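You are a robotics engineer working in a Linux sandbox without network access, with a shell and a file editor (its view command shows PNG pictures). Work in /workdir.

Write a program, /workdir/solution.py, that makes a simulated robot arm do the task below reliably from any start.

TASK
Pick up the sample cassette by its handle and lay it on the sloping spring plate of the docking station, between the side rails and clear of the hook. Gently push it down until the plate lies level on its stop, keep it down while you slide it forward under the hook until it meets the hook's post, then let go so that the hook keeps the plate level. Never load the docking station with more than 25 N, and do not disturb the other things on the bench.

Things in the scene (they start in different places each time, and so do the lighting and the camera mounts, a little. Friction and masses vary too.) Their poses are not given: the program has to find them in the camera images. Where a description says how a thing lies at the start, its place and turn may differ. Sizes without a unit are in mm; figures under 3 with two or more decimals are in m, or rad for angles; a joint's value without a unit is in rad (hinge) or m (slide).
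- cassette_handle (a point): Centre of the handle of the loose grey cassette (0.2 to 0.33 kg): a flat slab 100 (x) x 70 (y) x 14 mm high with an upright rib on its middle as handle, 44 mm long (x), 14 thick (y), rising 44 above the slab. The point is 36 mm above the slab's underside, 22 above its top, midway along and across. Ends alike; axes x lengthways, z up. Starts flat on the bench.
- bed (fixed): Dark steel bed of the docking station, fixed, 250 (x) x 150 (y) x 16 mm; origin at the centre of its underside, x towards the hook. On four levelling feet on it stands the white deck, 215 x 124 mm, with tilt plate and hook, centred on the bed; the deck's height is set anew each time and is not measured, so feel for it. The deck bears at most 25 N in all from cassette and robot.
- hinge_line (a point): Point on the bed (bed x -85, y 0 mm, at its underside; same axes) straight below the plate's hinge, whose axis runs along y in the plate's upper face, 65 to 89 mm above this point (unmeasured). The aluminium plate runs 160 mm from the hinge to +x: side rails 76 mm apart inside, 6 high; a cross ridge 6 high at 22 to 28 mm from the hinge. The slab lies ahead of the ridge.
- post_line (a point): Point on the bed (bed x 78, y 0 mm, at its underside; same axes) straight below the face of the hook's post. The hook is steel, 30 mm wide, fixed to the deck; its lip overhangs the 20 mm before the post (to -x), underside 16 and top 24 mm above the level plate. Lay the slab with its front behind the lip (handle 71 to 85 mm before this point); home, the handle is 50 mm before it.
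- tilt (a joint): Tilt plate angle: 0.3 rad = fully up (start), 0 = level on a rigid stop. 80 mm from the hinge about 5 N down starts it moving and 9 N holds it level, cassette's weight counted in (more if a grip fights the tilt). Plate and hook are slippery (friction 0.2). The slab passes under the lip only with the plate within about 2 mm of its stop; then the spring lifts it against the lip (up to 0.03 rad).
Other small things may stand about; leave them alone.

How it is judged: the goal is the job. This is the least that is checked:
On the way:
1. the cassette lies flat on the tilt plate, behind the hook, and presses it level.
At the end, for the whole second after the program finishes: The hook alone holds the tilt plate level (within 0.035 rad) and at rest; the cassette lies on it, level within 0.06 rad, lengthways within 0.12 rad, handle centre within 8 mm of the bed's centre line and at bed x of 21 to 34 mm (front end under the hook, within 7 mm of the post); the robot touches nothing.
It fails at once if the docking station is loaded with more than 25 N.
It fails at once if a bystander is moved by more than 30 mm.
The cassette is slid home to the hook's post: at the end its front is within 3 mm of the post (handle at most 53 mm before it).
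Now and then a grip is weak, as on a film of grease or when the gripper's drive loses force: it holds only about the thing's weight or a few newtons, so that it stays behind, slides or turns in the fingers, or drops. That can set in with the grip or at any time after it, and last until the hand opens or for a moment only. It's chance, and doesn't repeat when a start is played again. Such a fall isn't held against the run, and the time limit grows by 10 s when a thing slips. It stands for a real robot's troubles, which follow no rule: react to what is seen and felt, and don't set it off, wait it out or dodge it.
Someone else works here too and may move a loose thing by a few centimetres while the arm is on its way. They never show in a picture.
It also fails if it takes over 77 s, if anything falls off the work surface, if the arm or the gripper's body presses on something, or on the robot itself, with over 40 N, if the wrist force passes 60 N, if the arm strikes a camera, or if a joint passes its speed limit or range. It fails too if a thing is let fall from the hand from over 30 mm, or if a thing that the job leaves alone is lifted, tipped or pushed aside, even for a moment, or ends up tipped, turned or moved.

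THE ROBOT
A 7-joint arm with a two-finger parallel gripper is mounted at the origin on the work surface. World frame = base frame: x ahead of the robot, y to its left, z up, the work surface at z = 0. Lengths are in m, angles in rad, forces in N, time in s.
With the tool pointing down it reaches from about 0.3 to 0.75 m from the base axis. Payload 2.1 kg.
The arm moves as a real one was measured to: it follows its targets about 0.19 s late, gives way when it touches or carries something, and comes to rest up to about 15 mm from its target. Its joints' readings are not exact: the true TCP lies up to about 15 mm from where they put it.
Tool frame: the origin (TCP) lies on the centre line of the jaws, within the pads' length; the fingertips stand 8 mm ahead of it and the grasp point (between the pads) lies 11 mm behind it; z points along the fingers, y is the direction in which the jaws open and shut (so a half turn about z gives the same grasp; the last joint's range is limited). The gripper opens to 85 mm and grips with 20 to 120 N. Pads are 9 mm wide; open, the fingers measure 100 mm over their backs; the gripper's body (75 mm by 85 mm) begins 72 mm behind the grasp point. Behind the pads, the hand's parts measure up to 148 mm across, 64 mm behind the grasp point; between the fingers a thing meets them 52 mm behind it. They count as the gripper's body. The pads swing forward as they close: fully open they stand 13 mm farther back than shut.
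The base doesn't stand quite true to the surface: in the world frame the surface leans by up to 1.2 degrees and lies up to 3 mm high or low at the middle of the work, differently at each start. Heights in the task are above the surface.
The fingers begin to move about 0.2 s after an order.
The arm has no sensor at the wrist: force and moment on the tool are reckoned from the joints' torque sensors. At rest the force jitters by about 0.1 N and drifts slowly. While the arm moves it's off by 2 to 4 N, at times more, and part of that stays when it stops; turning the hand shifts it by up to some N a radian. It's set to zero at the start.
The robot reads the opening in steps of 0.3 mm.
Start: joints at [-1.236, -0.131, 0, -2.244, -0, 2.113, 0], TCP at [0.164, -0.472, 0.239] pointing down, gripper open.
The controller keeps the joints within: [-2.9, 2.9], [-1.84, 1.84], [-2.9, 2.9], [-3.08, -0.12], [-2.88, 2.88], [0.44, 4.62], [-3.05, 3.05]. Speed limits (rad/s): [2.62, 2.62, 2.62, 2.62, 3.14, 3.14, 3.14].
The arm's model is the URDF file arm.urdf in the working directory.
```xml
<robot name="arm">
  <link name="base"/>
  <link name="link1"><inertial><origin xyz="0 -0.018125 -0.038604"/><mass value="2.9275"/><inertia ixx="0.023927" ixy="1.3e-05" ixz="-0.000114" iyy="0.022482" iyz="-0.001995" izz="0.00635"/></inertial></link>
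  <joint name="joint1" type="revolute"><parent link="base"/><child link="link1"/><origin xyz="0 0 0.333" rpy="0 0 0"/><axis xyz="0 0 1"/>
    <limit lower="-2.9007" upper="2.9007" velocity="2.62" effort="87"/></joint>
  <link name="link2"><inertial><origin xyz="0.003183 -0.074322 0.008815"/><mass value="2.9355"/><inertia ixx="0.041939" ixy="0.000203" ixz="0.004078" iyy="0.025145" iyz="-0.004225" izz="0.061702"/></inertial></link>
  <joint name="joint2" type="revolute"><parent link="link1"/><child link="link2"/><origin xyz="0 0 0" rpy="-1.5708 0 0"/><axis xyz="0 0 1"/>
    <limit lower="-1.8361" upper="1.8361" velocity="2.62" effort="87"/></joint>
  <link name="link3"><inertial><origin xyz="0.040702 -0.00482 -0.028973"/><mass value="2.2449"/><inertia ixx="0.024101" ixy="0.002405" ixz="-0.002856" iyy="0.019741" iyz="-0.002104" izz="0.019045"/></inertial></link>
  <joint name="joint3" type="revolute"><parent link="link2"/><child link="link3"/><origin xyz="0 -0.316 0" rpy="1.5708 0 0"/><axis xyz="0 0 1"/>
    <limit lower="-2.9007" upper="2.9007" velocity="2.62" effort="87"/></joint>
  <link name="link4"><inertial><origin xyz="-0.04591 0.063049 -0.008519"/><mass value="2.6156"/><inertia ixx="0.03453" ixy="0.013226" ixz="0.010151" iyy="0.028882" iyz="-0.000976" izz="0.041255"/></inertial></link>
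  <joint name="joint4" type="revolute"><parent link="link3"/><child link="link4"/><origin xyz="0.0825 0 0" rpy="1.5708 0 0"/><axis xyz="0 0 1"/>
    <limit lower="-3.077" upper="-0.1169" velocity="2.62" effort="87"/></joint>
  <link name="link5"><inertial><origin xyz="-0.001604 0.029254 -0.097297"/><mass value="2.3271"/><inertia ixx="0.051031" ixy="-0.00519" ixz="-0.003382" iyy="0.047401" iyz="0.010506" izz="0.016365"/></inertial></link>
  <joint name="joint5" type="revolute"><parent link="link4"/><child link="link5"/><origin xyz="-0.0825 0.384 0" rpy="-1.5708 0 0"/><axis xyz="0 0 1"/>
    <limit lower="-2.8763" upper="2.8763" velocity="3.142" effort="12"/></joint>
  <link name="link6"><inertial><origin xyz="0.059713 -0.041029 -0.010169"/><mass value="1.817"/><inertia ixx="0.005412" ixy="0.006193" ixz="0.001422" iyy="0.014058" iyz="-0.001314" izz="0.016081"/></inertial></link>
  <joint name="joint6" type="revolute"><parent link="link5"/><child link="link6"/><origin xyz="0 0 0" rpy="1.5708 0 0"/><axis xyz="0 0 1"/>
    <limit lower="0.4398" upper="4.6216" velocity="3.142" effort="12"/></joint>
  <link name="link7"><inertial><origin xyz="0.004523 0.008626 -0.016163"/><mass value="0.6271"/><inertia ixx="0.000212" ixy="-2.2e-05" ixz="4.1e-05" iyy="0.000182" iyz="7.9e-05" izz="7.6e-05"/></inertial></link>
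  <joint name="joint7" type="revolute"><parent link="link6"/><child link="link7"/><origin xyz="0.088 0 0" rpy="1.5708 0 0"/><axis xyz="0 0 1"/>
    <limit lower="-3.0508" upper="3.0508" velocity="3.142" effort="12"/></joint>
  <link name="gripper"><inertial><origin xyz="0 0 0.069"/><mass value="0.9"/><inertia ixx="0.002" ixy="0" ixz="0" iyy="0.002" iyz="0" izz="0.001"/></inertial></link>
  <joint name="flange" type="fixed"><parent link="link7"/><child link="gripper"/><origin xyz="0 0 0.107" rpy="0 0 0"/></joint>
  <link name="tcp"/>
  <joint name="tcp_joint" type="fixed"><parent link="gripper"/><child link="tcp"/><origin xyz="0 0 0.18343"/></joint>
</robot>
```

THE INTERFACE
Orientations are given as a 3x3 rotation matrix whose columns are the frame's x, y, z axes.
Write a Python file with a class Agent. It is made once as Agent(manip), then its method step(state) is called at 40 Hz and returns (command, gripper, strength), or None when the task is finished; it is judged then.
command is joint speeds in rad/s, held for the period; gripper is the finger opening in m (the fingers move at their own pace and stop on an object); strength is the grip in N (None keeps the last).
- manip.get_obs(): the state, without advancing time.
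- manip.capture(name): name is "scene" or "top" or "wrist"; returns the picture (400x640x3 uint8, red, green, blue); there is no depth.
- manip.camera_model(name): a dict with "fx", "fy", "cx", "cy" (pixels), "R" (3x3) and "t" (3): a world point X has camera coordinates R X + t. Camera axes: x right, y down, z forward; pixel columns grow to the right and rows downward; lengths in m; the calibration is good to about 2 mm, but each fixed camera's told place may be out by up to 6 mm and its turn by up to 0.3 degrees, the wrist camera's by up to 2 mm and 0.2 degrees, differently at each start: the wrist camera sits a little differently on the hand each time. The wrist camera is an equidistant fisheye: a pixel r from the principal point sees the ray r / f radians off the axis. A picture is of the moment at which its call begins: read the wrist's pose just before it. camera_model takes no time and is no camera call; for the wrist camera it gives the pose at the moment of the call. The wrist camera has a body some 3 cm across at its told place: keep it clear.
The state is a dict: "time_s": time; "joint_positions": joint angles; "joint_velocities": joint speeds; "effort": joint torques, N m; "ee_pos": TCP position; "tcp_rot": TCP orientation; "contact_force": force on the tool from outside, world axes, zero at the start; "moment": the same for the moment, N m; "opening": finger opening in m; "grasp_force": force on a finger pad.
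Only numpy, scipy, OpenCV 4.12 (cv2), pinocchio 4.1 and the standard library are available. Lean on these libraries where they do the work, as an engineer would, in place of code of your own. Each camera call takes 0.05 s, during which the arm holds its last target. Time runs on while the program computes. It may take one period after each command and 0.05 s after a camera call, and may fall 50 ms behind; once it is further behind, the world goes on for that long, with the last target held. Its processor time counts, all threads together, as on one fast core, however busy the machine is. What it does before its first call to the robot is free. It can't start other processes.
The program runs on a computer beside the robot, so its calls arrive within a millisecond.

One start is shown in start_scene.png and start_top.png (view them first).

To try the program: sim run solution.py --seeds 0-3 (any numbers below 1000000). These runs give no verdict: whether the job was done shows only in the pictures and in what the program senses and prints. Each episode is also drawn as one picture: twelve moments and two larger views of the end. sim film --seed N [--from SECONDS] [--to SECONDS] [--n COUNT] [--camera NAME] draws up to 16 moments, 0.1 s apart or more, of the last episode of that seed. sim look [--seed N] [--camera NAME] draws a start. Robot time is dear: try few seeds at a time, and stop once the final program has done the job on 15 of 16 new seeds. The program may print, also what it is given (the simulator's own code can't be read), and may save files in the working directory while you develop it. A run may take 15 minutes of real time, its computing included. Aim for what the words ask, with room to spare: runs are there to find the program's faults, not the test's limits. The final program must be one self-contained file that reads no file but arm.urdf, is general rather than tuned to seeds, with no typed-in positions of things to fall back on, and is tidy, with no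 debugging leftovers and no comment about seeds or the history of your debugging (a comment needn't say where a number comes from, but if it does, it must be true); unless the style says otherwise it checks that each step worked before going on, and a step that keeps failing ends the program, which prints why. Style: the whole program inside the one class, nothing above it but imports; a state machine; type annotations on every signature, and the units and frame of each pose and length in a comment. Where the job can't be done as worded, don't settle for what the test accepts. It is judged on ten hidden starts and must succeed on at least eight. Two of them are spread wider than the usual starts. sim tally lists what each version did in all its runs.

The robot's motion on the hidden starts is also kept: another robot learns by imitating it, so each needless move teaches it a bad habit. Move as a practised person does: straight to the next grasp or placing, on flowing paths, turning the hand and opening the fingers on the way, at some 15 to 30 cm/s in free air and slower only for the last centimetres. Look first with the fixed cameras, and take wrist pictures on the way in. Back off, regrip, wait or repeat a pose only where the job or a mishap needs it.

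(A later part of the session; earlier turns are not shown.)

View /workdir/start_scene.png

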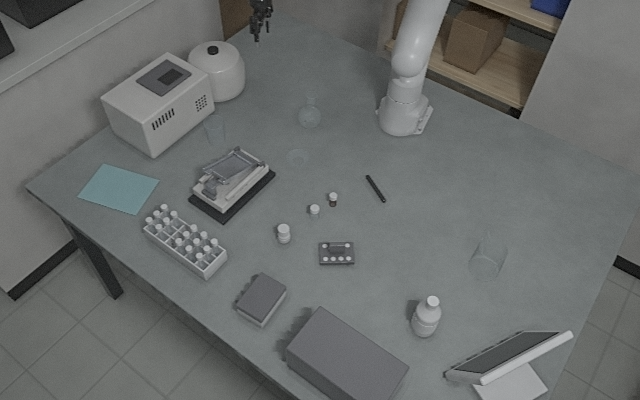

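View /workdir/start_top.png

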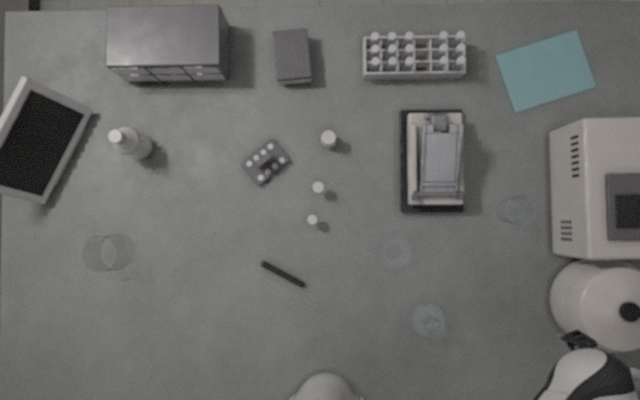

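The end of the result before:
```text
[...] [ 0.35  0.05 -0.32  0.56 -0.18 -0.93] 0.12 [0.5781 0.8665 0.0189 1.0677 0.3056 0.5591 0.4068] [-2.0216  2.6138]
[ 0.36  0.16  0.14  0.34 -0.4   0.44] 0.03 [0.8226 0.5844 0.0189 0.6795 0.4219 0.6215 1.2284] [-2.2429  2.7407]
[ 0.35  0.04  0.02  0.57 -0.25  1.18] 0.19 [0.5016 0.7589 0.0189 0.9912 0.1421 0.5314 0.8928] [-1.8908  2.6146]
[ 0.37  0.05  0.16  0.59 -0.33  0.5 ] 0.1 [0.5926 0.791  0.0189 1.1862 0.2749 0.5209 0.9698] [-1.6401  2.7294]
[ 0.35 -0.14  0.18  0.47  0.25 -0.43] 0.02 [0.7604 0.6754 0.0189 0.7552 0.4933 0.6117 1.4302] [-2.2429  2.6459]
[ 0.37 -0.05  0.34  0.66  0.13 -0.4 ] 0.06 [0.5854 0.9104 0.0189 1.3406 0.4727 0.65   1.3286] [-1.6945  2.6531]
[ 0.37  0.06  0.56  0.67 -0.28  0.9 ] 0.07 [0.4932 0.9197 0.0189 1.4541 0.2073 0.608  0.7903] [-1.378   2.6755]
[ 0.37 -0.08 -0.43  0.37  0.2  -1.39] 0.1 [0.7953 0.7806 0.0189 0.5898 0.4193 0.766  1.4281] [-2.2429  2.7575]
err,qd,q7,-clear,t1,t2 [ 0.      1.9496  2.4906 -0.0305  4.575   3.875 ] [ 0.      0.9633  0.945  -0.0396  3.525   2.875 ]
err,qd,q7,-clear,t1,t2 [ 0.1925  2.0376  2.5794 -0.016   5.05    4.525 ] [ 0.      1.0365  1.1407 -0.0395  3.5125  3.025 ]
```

```bash
cd /workdir; sed -n 1,470p solution.py
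```

```bash
cd /workdir; sed -n '471,$p' solution.py
```

```text
from collections import Counter
from collections.abc import Callable, Generator
from itertools import product
from pathlib import Path
from types import SimpleNamespace
from typing import Any

import cv2
import numpy as np
import pinocchio as pin
from scipy.spatial import KDTree
from scipy.spatial.distance import cdist


class Agent:
    """Docks the sample cassette: a state machine, one generator method per state.

    survey -> approach -> grasp -> carry -> lay -> press -> slide -> release -> withdraw -> done
    After a mishap: search, set_down, let_up, regrip; or failed, with the reason printed.

    Units are m, rad, s and N; a pose is a pin.SE3 and a_in_b is frame a expressed in frame b.
      world     the robot's base frame, as the joint readings tell it; the default for poses
      tool      origin at the TCP, z along the fingers, y across the jaws, camera on the -x side
      bed       origin at the centre of the bed's underside, x towards the hook, z up
      plate     origin on the hinge, x along the plate's upper face, z out of that face
      cassette  origin at the centre of the slab's underside, x lengthways, z up

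    The states steer a lead pose, which may turn sharp corners; _drive smooths it and makes
    the soft arm follow. The wrist camera keeps the poses of dock and cassette up to date, so
    that errors of the joint readings and of the camera's mount cancel between the two.
    """

    PERIOD = 0.025  # s
    CAPTURE_TIME = 0.05  # s
    MAX_VISITS = 5  # entries into any one state

    # The arm's response, fitted to its logged motion: springs and dampers at the joints
    # (N m/rad, N m s/rad) and at the flange (N/m, N s/m, then as for the joints).
    JOINT_SPRING = np.array([40.0, 30.0, 50.0, 25.0, 35.0, 25.0, 10.0])
    JOINT_DAMPER = np.array([6.3, 7.7, 7.7, 6.0, 4.1, 2.1, 1.3])
    FLANGE_SPRING = np.repeat([410.0, 15.4], 3)
    FLANGE_DAMPER = np.repeat([41.0, 2.2], 3)
    JOINT_FRICTION = np.array([0.87, 1.1, 0.76, 0.73, 0.88, 0.84, 0.34])  # N m
    ROTOR_INERTIA = 0.14  # kg m^2
    TARGET_DELAY = 3.4  # periods from a command to its effect
    SMOOTHING = 16  # periods over which the lead pose is averaged
    MAX_JOINT_SPEED = 1.9  # rad/s

    FAST, CAREFUL, FEELING = 0.25, 0.06, 0.025  # m/s
    ACCELERATION, BRAKING = 0.6, 0.3  # m/s^2
    TURN_RATE, JOINT_RATE = 1.2, 1.4  # rad/s, of the hand and of any joint
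    INNER_REACH = 0.3  # m from the base axis
    CLEAR_HEIGHT = 0.19  # m, world z of the TCP that passes over everything on the bench

    # Cassette frame, m. The white discs on the slab were measured in wrist pictures.
    SLAB = np.array([[-0.050, -0.035, 0.0], [0.050, 0.035, 0.014]])
    RIB = np.array([[-0.022, -0.007, 0.014], [0.022, 0.007, 0.058]])
    DISC_PITCH, DISC_RADIUS = 0.022, 0.007
    DISCS = np.array(list(product([-0.033, -0.011, 0.011, 0.033], [-0.022, 0.022], [0.0145])))
    GRIP = pin.SE3(np.diag([1.0, -1.0, -1.0]), np.array([0.0, 0.0, 0.0235]))  # tool in cassette
    WEIGHT = 2.6  # N, nominal
    OPEN = 0.044  # m between the pads
    STRENGTH, FULL_STRENGTH = 70.0, 120.0  # N

    HINGE_X = -0.085  # m, bed frame
    HINGE_HEIGHT, HINGE_SPREAD = 0.077, 0.012  # m, bed frame: middle and half of its range
    TILT_UP = 0.3  # rad
    NOSE_DOWN = 0.012  # rad beyond level, so that the slab's front edge is sure to be down
    LAY_X, LIP_X, HOME_X = 0.085, 0.093, 0.113  # m, cassette's origin in the plate frame
    # Loads on the dock, N: sign of contact, what moves the plate when up and when level,
    # what keeps it on its stop, and where to back off.
    TOUCH_LOAD, START_LOAD, LEVEL_LOAD, HOLD_LOAD, MAX_LOAD = 3.0, 5.5, 9.0, 12.5, 20.0

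    # What the cameras see, as boxes: low corner, high corner (m), shade (0 black, 1 white,
    # NaN unknown). Sizes that the task does not give were measured in wrist pictures.
    BENCH_SHADE = 0.5
    BED_BOX = ((-0.125, -0.075, 0.0), (0.125, 0.075, 0.016), 0.1)  # bed frame
    DECK_BOXES = (  # bed frame, but z from the hinge
        ((-0.1075, -0.062, -0.045), (0.1075, 0.062, -0.017), 0.9),  # deck
        ((-0.077, 0.049, -0.017), (0.077, 0.0594, -0.001), 0.9),  # kerbs
        ((-0.077, -0.0594, -0.017), (0.077, -0.049, -0.001), 0.9),
        ((-0.077, -0.0489, -0.017), (0.077, 0.0489, -0.001), 0.45),  # shady trough between them
        ((-0.097, 0.0475, -0.017), (-0.077, 0.0573, 0.005), 0.45),  # hinge blocks
        ((-0.097, -0.0573, -0.017), (-0.077, -0.0475, 0.005), 0.45),
        ((0.058, -0.025, -0.017), (0.100, 0.025, 0.024), np.nan),  # hook
    )
    PLATE_BOX = ((-0.005, -0.0425, -0.006), (0.161, 0.0425, 0.0065), np.nan)  # plate frame

    def __init__(self, manip: Any) -> None:
        cv2.setNumThreads(1)
        self.manip = manip
        self.arm = pin.buildModelFromUrdf(str(Path("arm.urdf")))
        self.arm_data = self.arm.createData()
        self.tcp_frame = self.arm.getFrameId("tcp")
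        self.flange_frame = self.arm.getFrameId("gripper")
        self.window = np.hanning(self.SMOOTHING + 2)[1:-1]
        self.window /= self.window.sum()
        self.disc_edges = self._disc_edges()

        self.states: dict[str, Callable[[], Generator[None, None, str]]] = {
            "survey": self._survey, "approach": self._approach, "grasp": self._grasp,
            "carry": self._carry, "lay": self._lay, "press": self._press, "slide": self._slide,
            "release": self._release, "withdraw": self._withdraw, "search": self._search,
            "set_down": self._set_down, "let_up": self._let_up, "regrip": self._regrip,
        }
        self.state = "survey"
        self.activity = self._survey()
        self.visits: Counter[str] = Counter()
        self.trouble = "none"

        self.dock = pin.SE3.Identity()  # bed in world
        self.hinge_height = self.HINGE_HEIGHT  # m, bed frame
        self.felt_height = 0.0  # m by which touch corrects that height
        self.dock_known = SimpleNamespace()  # the same two as last known for sure, with their cov
        self.dock_locked = False  # whether the latest wrist picture fitted the dock well
        self.tilt = self.TILT_UP  # rad, the plate's angle
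        self.cassette = pin.SE3.Identity()  # cassette in world, where it last lay
        self.held = self.GRIP.inverse()  # cassette in tool, now
        self.gripped = self.GRIP.inverse()  # cassette in tool, as it was gripped

        obs = manip.get_obs()
        self.now = self.lead_time = obs["time_s"]  # s
        self.forces = np.zeros((12, 3))  # N, world axes, the latest readings
        self.tare = np.zeros(3)  # N, world axes, reading with the cassette hanging free
        self._sense(obs)
        self.next_picture = self.now  # s
        self.picture_due = False

        self.lead = self.hand.copy()  # tool in world
        self.lead_speed = 0.0  # m/s
        self.push = np.zeros(3)  # N, world axes, that the hand is to exert
        self.load_trim = 0.0  # N
        self.yielding = np.zeros((0, 3))  # world directions left to the contact
        self.target = self.joints.copy()  # rad, the controller's joint target
        self.trail = np.tile(np.r_[self.joints, self.push], (self.SMOOTHING + 5, 1))
        self.torque_trim = np.zeros(7)  # N m
        self.straying = 0.0  # m, of the TCP from its path
        self.opening, self.strength = self.OPEN, self.STRENGTH

    def step(self, state: dict[str, Any]) -> tuple[np.ndarray, float, float] | None:
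        """Run the current state for one period, passing on to the next when it returns."""
        self._sense(state)
        self.forces = np.vstack([self.forces[1:], state["contact_force"]])
        while self.state in self.states:
            try:
                next(self.activity)
                return self._drive(), self.opening, self.strength
            except StopIteration as finished:
                self._enter(finished.value)
        if self.state == "done":
            print(f"{self.now:.1f} s: done, the cassette is home and the hook holds the plate")
        else:
            print(f"{self.now:.1f} s: giving up: {self.trouble}")
        return None

    def _enter(self, name: str) -> None:
        self.visits[name] += 1
        if self.visits[name] > self.MAX_VISITS:
            self.trouble = f"'{name}' was tried {self.MAX_VISITS} times; last, {self.trouble}"
            name = "failed"
        self.state = name
        if name in self.states:
            self.activity = self.states[name]()

    def _mishap(self, trouble: str, next_state: str) -> str:
        self.trouble = trouble
        if next_state != "failed":
            print(f"{self.now:.1f} s: {trouble} -> {next_state}")
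        return next_state

    # ---------------------------------------------------------------- states

    def _survey(self) -> Generator[None, None, str]:
        """Find dock and cassette with the fixed cameras."""
        top, scene = self._shoot("top"), self._shoot("scene")
        if not self._find_dock(top, scene):
            yield
            return self._mishap("the docking station is not to be seen", "survey")
        if not (self._find_cassette(top) or self._find_cassette(scene)):
            yield
            return self._mishap("the cassette is not to be seen", "survey")
        return "approach"

    def _approach(self) -> Generator[None, None, str]:
        """Swing over and down to the handle, following the cassette in wrist pictures."""
        self.opening, self.strength = self.OPEN, self.STRENGTH
        self._choose_end()
        offsets = self._route_to_handle()
        seen = self.now  # s
        deadline = self.now + 10.0
        while self.now < deadline:
            distance, turn = self._difference(self.hand, self.cassette * self.GRIP)
            if distance < 0.004 and turn < 0.03:
                return "grasp"
            if distance < 0.08 and self.straying > 0.01:
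                self._halt()
                return self._mishap("the fingers met something", "search")
            if distance > 0.3:
                seen = self.now
            elif shot := self._watch(0.2):
                before = self.cassette
                if self._track_cassette(shot):
                    seen = self.now
                shift, turn = self._difference(before, self.cassette)
                if len(offsets) == 1 and (shift > 0.012 or turn > 0.25):
                    return self._mishap("the cassette was moved", "approach")
            if len(offsets) == 1 and self.now - seen > 0.7:
                return self._mishap("the cassette is not where it was", "search")
            self._travel(self.cassette * self.GRIP, offsets, 0.01, self.CAREFUL)
            yield
        return self._mishap("the hand did not reach the handle", "search")

    def _grasp(self) -> Generator[None, None, str]:
        """Close on the rib, check the grip and see how the cassette sits in it."""
        self.opening, self.strength = 0.0, self.STRENGTH
        unloaded = self.forces.mean(axis=0)  # N, world axes
        deadline = self.now + 1.5
        while self.now < deadline and self.obs["grasp_force"] < 0.6 * self.STRENGTH:
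            if self.obs["opening"] < 0.016:
                deadline = min(deadline, self.now + 0.2)
            self._travel(self.cassette * self.GRIP, [np.zeros(3)], 0.0, self.CAREFUL)
            yield
        if self._lost() or self.obs["opening"] > 0.018:
            return self._mishap("the fingers missed the handle", "search")
        if not self._track_cassette(self._shoot("wrist")):
            return self._mishap("the cassette is not to be seen in the hand", "search")
        self.held = self.gripped = self.hand.actInv(self.cassette)
        if self._slipped():
            return self._mishap("the grip has no force", "regrip")
        self.lead = self.hand.copy()
        if not self.visits["carry"]:
            self._level_dock()
        if self._seated(self.cassette) or self._hooked(self.cassette):
            self.tare = unloaded - [0.0, 0.0, self.WEIGHT]
            return "press"
        return "carry"

    def _carry(self) -> Generator[None, None, str]:
        """Lift, pass over the bench and sink to just above the sloping plate, parallel to it."""
        self.push = np.array([0.0, 0.0, self.WEIGHT])
        self.tilt, self.felt_height = self.TILT_UP, 0.0
        offsets = self._route_to_plate()
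        legs = len(offsets)
        deadline = self.now + 10.0
        while self.now < deadline:
            if shot := self._watch(0.25):
                self._track_both(shot)
            if self._lost():
                return self._mishap("the cassette slipped out of the hand", "search")
            if self._slipped():
                self.strength = self.FULL_STRENGTH
                carried = (self.hand * self.held).translation - self.cassette.translation
                if np.linalg.norm(carried[:2]) < 0.05 and not self._over_dock():
                    return self._mishap("the cassette slides in the grip", "set_down")
            arrived = self._travel(self._tool_on_plate(self.LAY_X), offsets, 0.005, 0.04,
                                   turn=len(offsets) < legs)
            if arrived and self.dock_locked:
                return "lay"
            yield
        return self._mishap("the wrist camera does not make out the docking station", "failed")

    def _lay(self) -> Generator[None, None, str]:
        """Sink along the plate's normal, once lined up with the rails, until the plate is felt."""
        height = self._plate().actInv(self.lead * self.held).translation[2]  # m, plate frame
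        deadline = self.now + 6.0
        while height > -0.02 and self.now < deadline:
            if shot := self._watch(0.25):
                self._track_both(shot)
            if self._lost():
                return self._mishap("the cassette slipped out of the hand", "search")
            on_plate = self._plate().actInv(self.hand * self.held)
            x, y, gap = on_plate.translation
            _, pitch, yaw = pin.rpy.matrixToRpy(on_plate.rotation)
            clear = gap - self.SLAB[1, 0] * abs(pitch) > 0.008  # of rails and ridge
            if clear:
                self.tare = self.forces[-6:].mean(axis=0)
            stopped = np.linalg.norm(self.velocity) < 0.015
            touching = self._load() > (self.TOUCH_LOAD if stopped else self.START_LOAD + 1.0)
            if self._slipped() and (touching or gap < 0.001):
                return self._mishap("the cassette has shifted in the grip", "regrip")
            if touching:
                self._halt()
                if not self._seated(self.hand * self.held) or gap > 0.0045:
                    return self._mishap("the cassette is not between the rails", "carry")
                self.felt_height = gap
                return "press"
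            lined_up = (self.dock_locked and abs(x - self.LAY_X) < 0.005
                        and abs(y) + self.SLAB[1, 0] * abs(yaw) < 0.0025)
            if lined_up or not clear or height > 0.009:
                height -= self.FEELING * self._elapsed()
            self.lead = self._tool_on_plate(self.LAY_X, height)
            yield
        self._halt()
        return self._mishap("the plate was not felt", "carry")

    def _press(self) -> Generator[None, None, str]:
        """Turn with the plate about its hinge, bearing on it, until it is on its stop."""
        tilt = self._tilt_under(self.hand * self.held)
        x = self._slid(self.hand)
        end_x = x if self._hooked(self.hand * self.held) else self.LAY_X
        down_for = 0.0  # s since the lead pose passed level
        while down_for < 2.5:
            if shot := self._watch(0.3):
                self._track_both(shot)
            if self._lost():
                return self._mishap("the cassette slipped out of the hand", "search")
            if self._load() > self.MAX_LOAD:
                return self._mishap("the plate resists", "let_up")
            on_stop = (self._load() > self.LEVEL_LOAD + 1.0 and abs(self.velocity[2]) < 0.004
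                       and self._tilt_under(self.hand * self.held) < 0.04)
            if down_for > 0.35 and on_stop:
                return "slide"
            elapsed = self._elapsed()
            rate = np.interp(tilt, [0.02, 0.1], [0.1, 0.25])  # rad/s
            tilt = max(tilt - rate * elapsed, -self.NOSE_DOWN)
            x += np.clip(end_x - x, -0.01 * elapsed, 0.01 * elapsed)
            down_for += elapsed * (tilt <= 0.0)
            load = np.interp(tilt, [0.0, self.TILT_UP], [self.LEVEL_LOAD, self.START_LOAD])
            self._bear(tilt, x, self.HOLD_LOAD if down_for else load)
            yield
        return self._mishap("the plate did not come down to its stop", "let_up")

    def _slide(self) -> Generator[None, None, str]:
        """Keep the plate down and slide forward until the post is felt."""
        x = self._slid(self.hand)  # m, plate frame, of the lead pose
        ahead = self.dock.rotation[:, 0]
        start_force, start_held = self.forces[-4:].mean(axis=0), self.held
        at_post = False
        while x < self.HOME_X + 0.022:
            if shot := self._watch(0.25):
                self._track_both(shot)
            if self._lost():
                return self._mishap("the cassette slipped out of the hand", "search")
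            resistance = (start_force - self.forces[-3:].mean(axis=0)) @ ahead  # N
            reached = self._slid(self.hand)
            stalled = x - reached > 0.009 and self.velocity @ ahead < 0.004
            at_post = stalled and reached > self.HOME_X - 0.002 and resistance > 4.0
            jammed = resistance > 9.0 or x - reached > 0.022 or self._load() > self.MAX_LOAD
            slipping = abs(self.held.translation[0] - start_held.translation[0]) > 0.005
            if at_post or jammed or slipping:
                break
            x += self.FEELING * self._elapsed()
            self._bear(-self.NOSE_DOWN, x, self.HOLD_LOAD, sliding=True)
            yield
        self._halt()
        yield
        self._track_both(self._shoot("wrist"))
        reached = self._slid(self.hand)
        if reached > self.HOME_X - (0.002 if at_post else 0.001):
            return "release"
        trouble = f"the cassette stopped {1000 * (self.HOME_X - reached):.0f} mm short of the post"
        return self._mishap(trouble, "regrip" if reached > self.LIP_X + 0.003 else "let_up")

    def _release(self) -> Generator[None, None, str]:
        """Ease off, so that the hook takes over, and open the fingers."""
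        yield from self._let_go()
        if self.obs["opening"] < 0.025:
            return self._mishap("the fingers do not open", "release")
        return "withdraw"

    def _withdraw(self) -> Generator[None, None, str]:
        """Rise clear of the handle and check in a picture that the job is done."""
        goal, offsets = self.lead.copy(), [0.07 * self.dock.rotation[:, 2]]
        while not self._travel(goal, offsets, 0.0, self.CAREFUL):
            yield
        yield from self._wait(0.35)
        shot = self._shoot("wrist")
        if not self._track_cassette(shot):
            return self._mishap("the cassette is not to be seen on the dock", "search")
        self._track_dock(shot, self.cassette)
        self.tilt = self._tilt_under(self.cassette)
        short = self.HOME_X - self._plate().actInv(self.cassette).translation[0]
        if self._hooked(self.cassette) and self.tilt < 0.06 and short < 0.0022:
            return "done"
        trouble = f"the cassette lies {1000 * short:.0f} mm short, at a slope of {self.tilt:.2f}"
        return self._mishap(trouble, "approach")

    def _search(self) -> Generator[None, None, str]:
        """Stop, open the hand and find the cassette anew, rising for a better view if need be."""
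        self._halt()
        self.push, self.yielding = np.zeros(3), np.zeros((0, 3))
        self.opening, self.tilt = self.OPEN, self.TILT_UP
        for rise in (0.0, 0.07, 0.07):  # m, world z
            goal, offsets = self.lead.copy(), [np.array([0.0, 0.0, rise])]
            while not self._travel(goal, offsets, 0.0, self.CAREFUL):
                yield
            yield from self._wait(0.5)
            for camera in ("wrist", "top", "scene"):
                if self._find_cassette(self._shoot(camera)):
                    return "approach"
                yield
        return self._mishap("the cassette is not to be seen lying handle up", "failed")

    def _set_down(self) -> Generator[None, None, str]:
        """Put a sliding cassette back where it lay, before it falls."""
        height = self.cassette.actInv(self.hand * self.held).translation[2]  # m
        offsets = [np.array([0.0, 0.0, z]) for z in (height, -0.002)]  # m, world axes
        deadline = self.now + 3.0
        while self.now < deadline:
            if shot := self._watch(0.15):
                self._track_both(shot)
            if self._lost():
                return self._mishap("the cassette slipped out of the hand", "search")
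            if self.cassette.actInv(self.hand * self.held).translation[2] < 0.002:
                break
            self._travel(self._tool_holding(self.cassette), offsets, 0.015, 0.05)
            yield
        return "regrip"

    def _let_up(self) -> Generator[None, None, str]:
        """Draw back from the lip and let the plate rise under the hand."""
        start_tilt, start_x = self._tilt_under(self.hand * self.held), self._slid(self.hand)
        began = self.now
        while (time := self.now - began) < 2.3:
            if shot := self._watch(0.3):
                self._track_both(shot)
            if self._lost():
                return self._mishap("the cassette slipped out of the hand", "search")
            if time > 1.3 and self._hooked(self.hand * self.held):
                break
            x = np.interp(time, [0.0, 0.5], [start_x, self.LAY_X])
            tilt = np.interp(time, [0.6, 1.9], [start_tilt, self.TILT_UP])
            self._bear(tilt, x, np.interp(time, [0.5, 0.7, 1.9], [self.LEVEL_LOAD + 1, 7.0, 3.0]))
            yield
        return "regrip"

    def _regrip(self) -> Generator[None, None, str]:
        """Let go of the cassette where it rests and shift the open fingers to a fresh grip."""
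        yield from self._let_go()
        yield from self._wait(0.3)
        if not self._track_cassette(self._shoot("wrist")):
            return self._mishap("the cassette is not where it was let go", "search")
        goal, offsets = self.cassette * self.GRIP, [np.zeros(3)]
        sideways = self.cassette.actInv(self.hand.translation)[1]  # m
        if abs(sideways) > 0.012 or self._difference(self.hand, goal)[0] > 0.03:
            return "approach"
        deadline = self.now + 3.0
        while self.now < deadline:
            shift, turn = self._difference(self.hand, goal)
            if shift < 0.003 and turn < 0.03:
                return "grasp"
            self._travel(goal, offsets, 0.0, self.CAREFUL)
            yield
        return self._mishap("the hand did not reach the handle", "search")

    def _let_go(self) -> Generator[None, None, None]:
        """Stop, take the force off the cassette and open the fingers."""
        self._halt()
        self.lead = self.lead * self._pose([0.0, 0.0, -0.002])  # fingertips off the slab
        self.push, self.yielding = np.zeros(3), np.zeros((0, 3))
        yield from self._wait(0.2)
        self.cassette = self.hand * self.held
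        self.opening = self.OPEN
        deadline = self.now + 1.0
        while self.obs["opening"] < 0.025 and self.now < deadline:
            yield

    # ---------------------------------------------------------------- geometry and checks

    @staticmethod
    def _pose(position: Any, pitch: float = 0.0, yaw: float = 0.0) -> pin.SE3:
        """A pose at position (m) with its x axis raised by pitch and turned by yaw (rad)."""
        return pin.SE3(pin.rpy.rpyToMatrix(0.0, -pitch, yaw), np.array(position, float))

    @staticmethod
    def _difference(first: pin.SE3, second: pin.SE3) -> tuple[float, float]:
        """Distance (m) and angle (rad) between two poses."""
        step = first.actInv(second)
        return np.linalg.norm(step.translation), np.linalg.norm(pin.log3(step.rotation))
```

```text
    def _plate(self, tilt: float | None = None) -> pin.SE3:
        """Plate in world at a tilt (rad), by default its present one."""
        hinge = [self.HINGE_X, 0.0, self.hinge_height + self.felt_height]
        return self.dock * self._pose(hinge, self.tilt if tilt is None else tilt)

    def _tool_holding(self, cassette: pin.SE3) -> pin.SE3:
        """Tool in world for the cassette in world. A turn in the grip is made up for only so
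        far, since a cassette that swings freely would never follow."""
        turn = pin.log3(self.gripped.rotation.T @ self.held.rotation)
        turn *= 0.2 / max(np.linalg.norm(turn), 0.2)
        held = pin.SE3(self.gripped.rotation @ pin.exp3(turn), self.held.translation)
        return cassette * held.inverse()

    def _tool_on_plate(self, x: float, z: float = 0.0, tilt: float | None = None) -> pin.SE3:
        """Tool in world that holds the cassette at x, z (m) in the plate frame."""
        return self._tool_holding(self._plate(tilt) * self._pose([x, 0.0, z]))

    def _route_to_handle(self) -> list[np.ndarray]:
        """Offsets (m, world axes) from the grasp that lead to it, the last along the rib."""
        goal = self.cassette.act(self.GRIP.translation)
        start = self.lead.translation - goal
        up, side = self.cassette.rotation[:, 2], start * [1, 1, 0]
        distance, above = np.linalg.norm(side), start @ up
        if above < 0.05:
            return [start + (0.06 - above) * up, 0.06 * up, np.zeros(3)]
        if distance < 0.15:
            return [max(above - 0.02 * (distance < 0.05), 0.05) * up, np.zeros(3)]
        over = 0.09 * side / distance + [0, 0, max(self.CLEAR_HEIGHT - goal[2], 0.1)]
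        route = [over, 0.08 * up, np.zeros(3)]
        nearest = min(goal + np.linspace(start, over, 21), key=lambda p: np.hypot(*p[:2]))
        if (stretch := self.INNER_REACH / np.hypot(*nearest[:2])) > 1.0:
            route.insert(0, nearest * [stretch + 0.05, stretch + 0.05, 1.0] - goal)
        return route

    def _route_to_plate(self) -> list[np.ndarray]:
        """Offsets (m, world axes) from the laying pose: up, over vials and dock, and down."""
        start = self.lead.translation - self._tool_on_plate(self.LAY_X).translation
        normal, side = self._plate().rotation[:, 2], start * [1, 1, 0]
        distance = np.linalg.norm(side)
        if distance < 0.03:
            return [start + 0.02 * normal, 0.02 * normal]
        height = np.interp(distance, [0.17, 0.35], [0.06, 0.02])
        lifted = side + [0, 0, max(height, start[2] + 0.03)]
        over = [reach * side / distance + [0, 0, 0.07] for reach in (0.12, 0.04) if reach < distance]
        return [lifted, *over, 0.045 * normal, 0.02 * normal]

    def _tilt_under(self, cassette: pin.SE3) -> float:
        """The plate's angle (rad) that a cassette (in world) lying on it implies."""
        x, _, z = self._plate(0.0).actInv(cassette).translation
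        return float(np.clip(np.arctan2(z, x), 0.0, self.TILT_UP))

    def _slid(self, tool: pin.SE3) -> float:
        """Distance (m) of the held cassette from the hinge, with the tool (in world) there."""
        return float(np.hypot(*self._plate(0.0).actInv(tool * self.held).translation[::2]))

    def _seated(self, cassette: pin.SE3) -> bool:
        """Whether a cassette (in world) lies on the plate between ridge, rails and post."""
        on_plate = self._plate(self._tilt_under(cassette)).actInv(cassette)
        x, y, z = on_plate.translation
        return (0.075 < x < self.HOME_X + 0.004 and abs(y) < 0.0045 and abs(z) < 0.0045
                and np.linalg.norm(pin.log3(on_plate.rotation)) < 0.09)

    def _hooked(self, cassette: pin.SE3) -> bool:
        """Whether the front of a cassette (in world) may be under the hook's lip."""
        x, y, z = self._plate(0.0).actInv(cassette).translation
        return self.LIP_X - 0.002 < x < self.HOME_X + 0.01 and abs(y) < 0.015 and abs(z) < 0.01

    def _over_dock(self) -> bool:
        return np.all(np.abs(self.dock.actInv(self.hand.translation)[:2]) < [0.15, 0.1])

    def _lost(self) -> bool:
        return self.obs["opening"] < 0.008

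    def _slipped(self) -> bool:
        shift, turn = self._difference(self.gripped, self.held)
        return shift > 0.005 or turn > 0.1 or self.obs["grasp_force"] < 0.3 * self.STRENGTH

    def _load(self) -> float:
        """Force (N) with which the cassette bears on the plate, along the plate's normal."""
        return (self.forces[-3:].mean(axis=0) - self.tare) @ self._plate().rotation[:, 2]

    def _choose_end(self) -> None:
        """The ends are alike: call that one the front which needs the least turning of the
        hand, to grasp and then to dock, within the last joint's range."""
        def turning(cassette: pin.SE3) -> float:
            heading = self.joints[0] - self.joints[6]  # rad, world yaw of the tool, unwrapped
            total = 0.0
            for pose, weight in ((cassette, 1.0), (self.dock, 1.5)):
                turn = np.angle(complex(*pose.rotation[:2, 0]) / np.exp(1j * heading))
                heading += turn
                last_joint = np.angle(complex(*pose.translation[:2])) - heading
                total += weight * abs(turn) + 100.0 * max(abs(last_joint) - 2.6, 0.0)
            return total

        self.cassette = min(self.cassette, self.cassette * self._pose([0, 0, 0], yaw=np.pi),
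                            key=turning)

    # ---------------------------------------------------------------- motion

    def _sense(self, obs: dict[str, Any]) -> None:
        self.obs, self.now = obs, obs["time_s"]
        self.joints = np.array(obs["joint_positions"])  # rad
        self.hand = pin.SE3(np.array(obs["tcp_rot"]), np.array(obs["ee_pos"]))  # tool in world
        jacobian = self._jacobian(self.joints, self.tcp_frame)
        self.velocity = jacobian[:3] @ obs["joint_velocities"]  # m/s, TCP in world axes

    def _jacobian(self, joints: np.ndarray, frame: int) -> np.ndarray:
        return pin.computeFrameJacobian(self.arm, self.arm_data, joints, frame,
                                        pin.LOCAL_WORLD_ALIGNED)

    def _elapsed(self) -> float:
        """Time (s) by which the lead pose is to move on; a long stall is not made up for."""
        return float(np.clip(self.now - self.lead_time, self.PERIOD, 3 * self.PERIOD))

    def _wait(self, duration: float) -> Generator[None, None, None]:
        end = self.now + duration
        while self.now < end:
            yield

    def _halt(self) -> None:
        """Stop: at once where the hand is if it moves slowly, else by coasting to the lead."""
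        self.lead_speed = 0.0
        if np.linalg.norm(self.velocity) < 0.1:
            self.lead = self.hand.copy()
            self.trail[:, :7] = self.joints

    def _travel(self, goal: pin.SE3, offsets: list[np.ndarray], slow_zone: float,
                slow_speed: float, turn: bool = True) -> bool:
        """Move the lead pose one step along a route and say whether it has reached its end.

        The route runs through offsets (m, world axes) from goal (tool in world); those passed
        are removed. The hand has the goal's orientation before the last leg, and covers the
        last slow_zone (m) at slow_speed (m/s).
        """
        points = np.array([self.lead.translation, *(goal.translation + o for o in offsets)])
        legs = np.linalg.norm(np.diff(points, axis=0), axis=1)
        spin = pin.log3(self.lead.rotation.T @ goal.rotation) * turn
        angle = max(np.linalg.norm(spin), 1e-9)
        turning_room = max(legs[:-1].sum() - 0.03, legs[0] / 2) if len(legs) > 1 else legs[0] / 2
        braking = np.sqrt(slow_speed**2 + 2 * self.BRAKING * max(legs.sum() - slow_zone, 0))
        elapsed = self._elapsed()
        joint_rate = np.abs(self.trail[-1, :7] - self.trail[-2, :7]).max() / self.PERIOD + 1e-9
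        self.lead_speed = min(self.FAST, braking, self.lead_speed + self.ACCELERATION * elapsed,
                              max(self.TURN_RATE * turning_room / angle, self.FEELING),
                              max(self.lead_speed * self.JOINT_RATE / joint_rate, 0.6 * self.FAST))
        stride = self.lead_speed * elapsed
        share = min(stride / max(turning_room, stride), self.TURN_RATE * elapsed / angle)
        marks = np.r_[0.0, np.cumsum(legs)]
        position = np.array([np.interp(stride, marks, axis) for axis in points.T])
        self.lead = pin.SE3(self.lead.rotation @ pin.exp3(share * spin), position)
        del offsets[:np.count_nonzero(marks[1:-1] <= stride)]
        return stride >= marks[-1]

    def _bear(self, tilt: float, x: float, load: float, sliding: bool = False) -> None:
        """Lead the cassette to x (m, plate frame) at a tilt (rad), bearing with load (N)."""
        self.tilt = self._tilt_under(self.hand * self.held)
        self.lead = self._tool_on_plate(x, tilt=tilt)
        along, _, normal = self._plate(tilt).rotation.T
        self.yielding = np.array([normal, along] if sliding else [normal])
        if load >= self.HOLD_LOAD:
            change = 1.2 * (load - self._load()) * self._elapsed()
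            self.load_trim = float(np.clip(self.load_trim + change, -3.0, 3.0))
        else:
            self.load_trim = 0.0
        friction = 0.2 * load * along if sliding else 0.0
        self.push = [0.0, 0.0, self.WEIGHT] - (load + self.load_trim) * normal + friction

    def _inverse_kinematics(self, tool: pin.SE3, joints: np.ndarray) -> np.ndarray:
        """Joints near the given ones for the tool in world, the elbow kept upright."""
        for _ in range(3):
            jacobian = np.vstack([self._jacobian(joints, self.tcp_frame), np.eye(7)[2]])
            pin.framesForwardKinematics(self.arm, self.arm_data, joints)
            pose = self.arm_data.oMf[self.tcp_frame]
            error = np.r_[tool.translation - pose.translation,
                          pin.log3(tool.rotation @ pose.rotation.T), -joints[2]]
            change = np.linalg.solve(jacobian.T @ jacobian + 1e-4 * np.eye(7), jacobian.T @ error)
            joints = np.clip(joints + change, self.arm.lowerPositionLimit + 0.1,
                             self.arm.upperPositionLimit - 0.1)
        return joints

    def _drive(self) -> np.ndarray:
        """Joint speeds that stretch the arm's springs just enough to follow the smoothed lead."""
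        elapsed, self.lead_time = self._elapsed(), self.now
        newest = np.r_[self._inverse_kinematics(self.lead, self.trail[-1, :7]), self.push]
        rows = np.linspace(self.trail[-1], newest, round(elapsed / self.PERIOD) + 1)[1:]
        self.trail = np.vstack([self.trail[len(rows):], rows])
        recent = np.lib.stride_tricks.sliding_window_view(self.trail, self.SMOOTHING, 0)
        smooth = (recent @ self.window)[::-1]  # newest first, a period apart
        joints, push = smooth[0, :7], smooth[0, 7:]
        speeds = (joints - smooth[1, :7]) / self.PERIOD
        accelerations = np.diff(smooth[:3, :7], 2, axis=0)[0] / self.PERIOD**2

        flange = self._jacobian(self.joints, self.flange_frame)
        tcp = self._jacobian(self.joints, self.tcp_frame)
        spring = np.diag(self.JOINT_SPRING) + flange.T * self.FLANGE_SPRING @ flange
        damper = np.diag(self.JOINT_DAMPER) + flange.T * self.FLANGE_DAMPER @ flange
        mass = pin.crba(self.arm, self.arm_data, self.joints) + self.ROTOR_INERTIA * np.eye(7)

        whole, part = divmod(self.TARGET_DELAY, 1)
        error = [1 - part, part] @ smooth[int(whole):int(whole) + 2, :7] - self.joints
        self.straying = np.linalg.norm(tcp[:3] @ error)
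        given = self.yielding.T @ self.yielding @ tcp[:3] @ error  # m, world axes
        error -= np.linalg.pinv(tcp)[:, :3] @ given
        if not len(self.yielding):
            self.torque_trim = np.clip(self.torque_trim + 1.5 * elapsed * spring @ error,
                                       -self.JOINT_FRICTION, self.JOINT_FRICTION)
        friction = 0.9 * self.JOINT_FRICTION * np.tanh((speeds + 4.0 * error) / 0.02)
        torque = (damper @ speeds + mass @ accelerations + friction + self.torque_trim
                  + tcp[:3].T @ push)
        # The target stands still during a picture, so it is sent half that time ahead.
        ahead = self.picture_due * self.CAPTURE_TIME / 2 * speeds
        wanted = joints + ahead + 0.3 * error + np.linalg.solve(spring, torque)
        command = (wanted - self.target) / self.PERIOD
        command /= max(1.0, np.abs(command).max() / self.MAX_JOINT_SPEED)
        self.target += command * self.PERIOD
        return command

    # ---------------------------------------------------------------- pictures

    def _shoot(self, camera: str) -> SimpleNamespace:
        """A grey picture with its camera's model (world in camera) and the tool in world."""
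        model, hand = self.manip.camera_model(camera), self.hand
        grey = cv2.cvtColor(self.manip.capture(camera), cv2.COLOR_RGB2GRAY).astype(np.float32)
        self._sense(self.manip.get_obs())
        self.picture_due = False
        return SimpleNamespace(
            grey=cv2.GaussianBlur(grey, (0, 0), 0.7), hand=hand, wrist=camera == "wrist",
            view=pin.SE3(np.array(model["R"]), np.array(model["t"])),
            focal=np.array([model["fx"], model["fy"]]), centre=np.array([model["cx"], model["cy"]]))

    def _watch(self, interval: float) -> SimpleNamespace | None:
        """A wrist picture every interval (s), announced to _drive a period beforehand."""
        if self.picture_due:
            self.next_picture = self.now + interval - self.PERIOD
            return self._shoot("wrist")
        self.picture_due = self.now >= self.next_picture
        return None

    @staticmethod
    def _apply(pose: pin.SE3, points: np.ndarray) -> np.ndarray:
        return points @ pose.rotation.T + pose.translation

    def _project(self, shot: SimpleNamespace, pose: pin.SE3, points: np.ndarray) -> np.ndarray:
        """Pixels of points (m) given in a frame whose pose in world is pose."""
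        rays = self._apply(shot.view * pose, points)
        if shot.wrist:
            off_axis = np.hypot(rays[..., 0], rays[..., 1]) + 1e-9
            scale = np.arctan2(off_axis, rays[..., 2]) / off_axis
        else:
            scale = 1.0 / rays[..., 2]
        return shot.centre + shot.focal * rays[..., :2] * scale[..., None]

    @staticmethod
    def _sample(shot: SimpleNamespace, pixels: np.ndarray) -> np.ndarray:
        return cv2.remap(shot.grey, pixels.astype(np.float32), None, cv2.INTER_LINEAR,
                         borderMode=cv2.BORDER_REPLICATE)

    def _plan_view(self, shot: SimpleNamespace, height: float,
                   cell: float) -> tuple[np.ndarray, np.ndarray]:
        """Log brightness of the bench ahead, seen as a plane at a height (m, world z), on a grid
        of cell (m) with world x down the rows and y along them; and the grid's world origin."""
        low, high = np.array([0.1, -0.65]), np.array([0.95, 0.65])
< truncated lines 263-359 >
...amespace, pose: pin.SE3, cov: np.ndarray, edges: SimpleNamespace,
             reach: int, noise: float, start: np.ndarray | None = None) -> SimpleNamespace | None:
        """Fit edges to a picture, near pose (in world), searching reach pixels around.

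        The unknowns are a twist in the thing's own frame and a rise (m) of its raised parts.
        Their prior has mean zero and covariance cov; an edge point is good to noise pixels.
        """
        unknowns = np.zeros(7) if start is None else start

        def project(values: np.ndarray, step: np.ndarray | float = 0.0) -> np.ndarray:
            points = edges.points + values[6] * edges.rises + 1e-4 * step
            return self._project(shot, pose * pin.exp6(values[:6]), points)

        pixels = project(unknowns)
        inside = np.all((pixels > 4) & (pixels < np.array(shot.grey.shape[::-1]) - 5), axis=1)
        if inside.sum() < 24:
            return None
        along, brighter = (project(unknowns, d) - pixels for d in (edges.tangents, edges.brighter))
        normals = along[:, ::-1] * [1, -1] / np.linalg.norm(along, axis=1, keepdims=True)
        normals *= np.sign(np.sum(normals * brighter, axis=1, keepdims=True))
        pixels = pixels + self._best_shift(shot, pixels[inside], normals[inside], reach)
        for span in (6, 4, 3):  # pixels
            misfit, found = self._find_steps(shot, pixels, normals, span)
            found &= inside
            base = project(unknowns)
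            jacobian = np.stack([np.sum((project(unknowns + 1e-5 * e) - base) * normals, axis=1)
                                 for e in np.eye(7)], axis=1) / 1e-5
            wanted = misfit + np.sum((pixels - base) * normals, axis=1) + jacobian @ unknowns
            for tolerance in span * np.array([0.5, 0.35, 0.25, 0.2]):  # pixels, Cauchy weights
                weighted = jacobian.T * found / (1 + (misfit / tolerance)**2) / noise**2
                information = weighted @ jacobian + np.linalg.inv(cov)
                unknowns = np.linalg.solve(information, weighted @ wanted)
                misfit = wanted - jacobian @ unknowns
            pixels = project(unknowns)
        count = np.count_nonzero(found & (np.abs(misfit) < 1.0))
        return SimpleNamespace(pose=pose * pin.exp6(unknowns[:6]), rise=unknowns[6], count=count,
                               unknowns=unknowns, cov=np.linalg.inv(information),
                               share=count / inside.sum())

    def _find_steps(self, shot: SimpleNamespace, pixels: np.ndarray, normals: np.ndarray,
                    span: int) -> tuple[np.ndarray, np.ndarray]:
        """How far (pixels) along each normal the picture steps up, and whether it does."""
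        offsets = np.arange(-span - 1.0, span + 2.0)
        profiles = self._sample(shot, pixels[:, None] + offsets[:, None] * normals[:, None])
        slopes = np.gradient(profiles, axis=1) / (profiles.mean(axis=1, keepdims=True) + 10)
        peak = 1 + np.argmax((slopes / (1 + (offsets / span)**2))[:, 1:-1], axis=1)
        left, middle, right = (slopes[np.arange(len(peak)), peak + k] for k in (-1, 0, 1))
        found = (middle > 0.02) & (middle > left) & (middle > right)
        fraction = 0.5 * (right - left) / np.where(found, 2 * middle - left - right, np.inf)
        return offsets[peak] + fraction, found

    @staticmethod
    def _spread(shift: float, lean: float, turn: float, rise: float = 1e-6) -> np.ndarray:
        """Covariance for _fit from deviations of place (m), lean and turn (rad) and rise (m)."""
        return np.diag(np.array([shift, shift, shift, lean, lean, turn, rise])**2)

    # ---------------------------------------------------------------- finding and tracking

    def _find_dock(self, top: SimpleNamespace, scene: SimpleNamespace) -> bool:
        """Place the dock from above, and judge the deck's height from the side."""
        fits = [(*self._fit_dock_from_above(top, pose), score)
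                for pose, score in self._dock_candidates(top)]
        share, pose, _ = max(fits, key=lambda fit: fit[0] * fit[2])
        if share < 0.25:
            return False
        if self._hinge_contrast(top, pose) < 0:
            pose = pose * self._pose([0, 0, 0], yaw=np.pi)
        _, self.dock = self._fit_dock_from_above(top, pose)
        fit = self._fit(scene, self.dock, self._spread(0.01, 0.01, 0.02, self.HINGE_SPREAD),
                        self._dock_edges(scene, self.dock, self.HINGE_HEIGHT, None), 6, 2.0)
        if fit is not None and fit.share > 0.6:
            self.hinge_height += np.clip(fit.rise, -self.HINGE_SPREAD, self.HINGE_SPREAD)
        self.dock_known = SimpleNamespace(pose=self.dock, height=self.hinge_height,
                                          cov=self._spread(0.012, 0.02, 0.02, 0.004))
        return True

    def _dock_candidates(self, top: SimpleNamespace) -> list[tuple[pin.SE3, float]]:
        """Beds in world, either way round, scored by how much lighter the deck's rim is there
        than both the bed's rim and what shows just outside the deck."""
        cell, radius = 0.006, 22  # m, cells
        at_deck, origin = self._plan_view(top, 0.066, cell)
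        at_bed, _ = self._plan_view(top, self.BED_BOX[1][2], cell)
        offsets = np.moveaxis(np.mgrid[-radius:radius + 1, -radius:radius + 1], 0, -1) * cell
        rims = (  # plan view, inner and outer half sizes (m, bed frame)
            (at_deck, (0.090, 0.046), (0.1075, 0.062)),
            (at_deck, (0.109, 0.063), (0.121, 0.075)),
            (at_bed, (0.110, 0.063), (0.125, 0.075)),
        )
        yaws, scores = np.arange(0, np.pi, np.pi / 24), []
        for yaw in yaws:
            local = np.abs(offsets @ pin.rpy.rpyToMatrix(0, 0, yaw)[:2, :2])
            means = []
            for plan, inner, outer in rims:
                rim = np.all(local < outer, axis=-1) & ~np.all(local < inner, axis=-1)
                means.append(cv2.matchTemplate(plan, np.float32(rim / rim.sum()), cv2.TM_CCORR))
            scores.append(means[0] - np.maximum(means[1], means[2]))
        best, best_yaw = np.max(scores, axis=0), yaws[np.argmax(scores, axis=0)]
        peaks = np.argwhere(best == cv2.dilate(best, np.ones((11, 11))))
        peaks = sorted(peaks, key=lambda peak: -best[tuple(peak)])[:4]
        return [(self._pose([*(origin + (peak + radius) * cell), 0.0], yaw=best_yaw[tuple(peak)]),
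                 best[tuple(peak)]) for peak in peaks]

    def _fit_dock_from_above(self, top: SimpleNamespace, pose: pin.SE3) -> tuple[float, pin.SE3]:
        """The share of the dock's edges found near pose, and the bed in world on the bench."""
        fit = self._fit(top, pose, self._spread(0.01, 0.005, 0.1, self.HINGE_SPREAD),
                        self._dock_edges(top, pose, self.HINGE_HEIGHT, None), 4, 2.0)
        if fit is None:
            return 0.0, pose
        eye, middle = top.view.inverse().translation, np.array([0.0, 0.0, 0.04])  # m
        sight = fit.pose.act(middle) - eye
        place = eye + sight * (middle[2] - eye[2]) / sight[2] - middle
        return fit.share, self._pose(place, yaw=pin.rpy.matrixToRpy(fit.pose.rotation)[2])

    def _hinge_contrast(self, top: SimpleNamespace, pose: pin.SE3) -> float:
        """Positive if the bed (in world) is the right way round: at the hinge the deck has dark
        corners and a light middle, at the hook the reverse."""
        x, y = np.meshgrid([-0.096, -0.090, -0.084], [-0.052, 0.052, -0.006, 0.006])
        x[2:] -= 0.009
        rear = np.stack([x, y, np.full_like(x, self.HINGE_HEIGHT - 0.005)], axis=-1)
        rear_shade, front_shade = (np.log(self._sample(top, self._project(top, pose, end)) + 10)
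                                   for end in (rear, rear * [-1, 1, 1]))
        return float((front_shade - rear_shade).mean(axis=1) @ [1, 1, -0.5, -0.5])

    def _track_dock(self, shot: SimpleNamespace, cassette: pin.SE3) -> None:
        """Update the dock from a wrist picture in which the cassette (in world) hides part.

        A view from aside only steers the hand; one from straight above is also remembered.
        """
        aside = np.linalg.norm(self.dock.actInv(shot.hand.translation)[:2])  # m
        if aside > 0.17:
            return
        known = self.dock_known
        cov = known.cov + self._spread(0.0015, 0.002, 0.002)  # the joint readings' error drifts
        fits = []
        starts = [(self.dock, self.hinge_height, 6)]  # bed in world, m, pixels
        if not self.dock_locked:
            starts.append((known.pose, known.height, 24))
        for pose, height, reach in starts:
            edges = self._dock_edges(shot, pose, known.height, cassette)
            start = np.r_[pin.log6(known.pose.actInv(pose)).vector, height - known.height]
            fits.append(self._fit(shot, known.pose, cov, edges, reach, 2.5, start))
        rough = max(filter(None, fits), key=lambda fit: fit.count * fit.share, default=None)
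        fit = rough and self._fit(shot, known.pose, cov,
                                  self._dock_edges(shot, rough.pose, known.height, cassette),
                                  0, 2.5, rough.unknowns)
        seen = fit is not None and fit.share > 0.5
        self.dock_locked = seen and aside < 0.05
        if seen:
            self.dock, self.hinge_height = fit.pose, known.height + fit.rise
        if self.dock_locked:
            known.pose, known.height, known.cov = self.dock, self.hinge_height, fit.cov

    def _level_dock(self) -> None:
        """Until it is seen closely, take the dock to stand on the plane the cassette lies on."""
        if self.cassette.translation[2] < 0.03 and self.cassette.rotation[2, 2] > np.cos(0.07):
            lean = pin.Quaternion.FromTwoVectors(self.dock.rotation[:, 2],
                                                 self.cassette.rotation[:, 2]).matrix()
            place = np.r_[self.dock.translation[:2], self.cassette.translation[2]]
            self.dock = self.dock_known.pose = pin.SE3(lean @ self.dock.rotation, place)

    def _fit_cassette(self, shot: SimpleNamespace, guesses: list[pin.SE3], cov: np.ndarray,
                      reach: int) -> pin.SE3 | None:
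        """The best of the cassette's poses in world that fit near the guesses, if any does."""
        fits = [self._fit(shot, pose, cov, self._cassette_edges(shot, pose), reach, 0.4)
                for pose in guesses]
        fits = [fit for fit in fits if fit is not None and fit.share > 0.7]
        return max(fits, key=lambda fit: fit.count * fit.share).pose if fits else None

    def _spot_cassette(self, shot: SimpleNamespace, height: float, like: pin.SE3) -> pin.SE3 | None:
        """Search a picture for the two rows of discs on a cassette at about a height (m, world
        z). Its pose in world has the same end forward as the pose given."""
        cell = 0.002  # m
        ring = cv2.circle(np.zeros((13, 13), np.uint8), (6, 6), 6, 1)
        plan, origin = self._plan_view(shot, height + self.DISCS[0, 2], cell)
        plan = cv2.GaussianBlur(plan, (0, 0), 1.0)
        contrast = cv2.GaussianBlur(np.maximum(plan - cv2.dilate(plan, ring), 0), (0, 0), 1.5)
        peaks = (contrast > 0.04) & (contrast == cv2.dilate(contrast, np.ones((7, 7))))
        eye = shot.view.inverse().translation
        cov = self._spread(0.02, 0.2, 0.1) if shot.wrist else self._spread(0.0003, 0.003, 0.1)
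        guesses = []
        for place, yaw, scale in self._disc_patterns(origin + np.argwhere(peaks) * cell):
            middle = np.r_[place, height + self.DISCS[0, 2]]
            if shot.wrist:
                middle = eye + (middle - eye) / scale
            backwards = like.rotation[:2, 0] @ [np.cos(yaw), np.sin(yaw)] < 0
            pose = self._pose(middle - [0, 0, self.DISCS[0, 2]], yaw=yaw + np.pi * backwards)
            if rough := self._fit(shot, pose, cov, self._cassette_edges(shot, pose), 0, 0.4):
                guesses.append(rough.pose)
        pose = self._fit_cassette(shot, guesses, cov, 0)
        return pose if pose is not None and pose.rotation[2, 2] > 0.75 else None

    def _find_cassette(self, shot: SimpleNamespace) -> bool:
        """Find the lying cassette on the bench or, with the wrist camera, also up on the dock."""
        for height in (0.0, 0.05, 0.1) if shot.wrist else (0.0,):  # m, world z
            if (pose := self._spot_cassette(shot, height, self.cassette)) is not None:
                self.cassette = pose
                return True
        return False

    def _track_cassette(self, shot: SimpleNamespace) -> bool:
        """Update the lying cassette from a wrist picture, minding that its discs also fit
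        fairly well one pitch along."""
        cov = self._spread(0.01, 0.02, 0.05)
        pose = self._fit_cassette(shot, [self.cassette], cov, 10)
        if pose is not None:
            guesses = [pose * self._pose([k * self.DISC_PITCH, 0, 0]) for k in (-1, 0, 1)]
            pose = self._fit_cassette(shot, guesses, cov, 0)
        if pose is None:
            pose = self._spot_cassette(shot, self.cassette.translation[2], self.cassette)
        if pose is not None:
            self.cassette = pose
        return pose is not None

    def _track_both(self, shot: SimpleNamespace) -> None:
        """Update the cassette in the hand, and the dock, from a wrist picture."""
        expected = shot.hand * self.held
        pose = self._fit_cassette(shot, [expected], self._spread(0.005, 0.05, 0.02), 12)
        if pose is None:
            pose = self._spot_cassette(shot, expected.translation[2] - 0.015, expected)
        if pose is not None and self._difference(pose, expected)[0] < 0.05:
            self.held = shot.hand.actInv(pose)
        self._track_dock(shot, shot.hand * self.held)

    def _disc_patterns(self, spots: np.ndarray) -> list[tuple[np.ndarray, float, float]]:
        """The best few placings of the discs on spots (m, world x y): place, yaw and scale."""
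        if len(spots) < 4:
            return []
        tree, discs = KDTree(spots), self.DISCS[:, :2] @ [1, 1j]
        spacing = cdist(spots, spots) / self.DISC_PITCH
        pairs = spots[np.argwhere(np.abs(spacing - 1) < 0.25)] @ [1, 1j]
        turns = (pairs[:, 1] - pairs[:, 0])[:, None, None] / self.DISC_PITCH
        guesses = (pairs[:, :1, None] + turns * (discs - discs[:6, None])).reshape(-1, len(discs))
        distances, nearest = tree.query(np.stack([guesses.real, guesses.imag], axis=-1))
        matched = distances < 0.007
        patterns = []
        for index in np.argsort(np.minimum(distances, 0.01).sum(axis=1))[:12]:
            if matched[index].sum() >= 4:
                turn, place = np.polyfit(discs[matched[index]],
                                         spots[nearest[index, matched[index]]] @ [1, 1j], 1)
                if all(abs(place - complex(*known[0])) > 0.005 for known in patterns):
                    patterns.append((np.array([place.real, place.imag]), np.angle(turn), abs(turn)))
        return patterns[:3]
```

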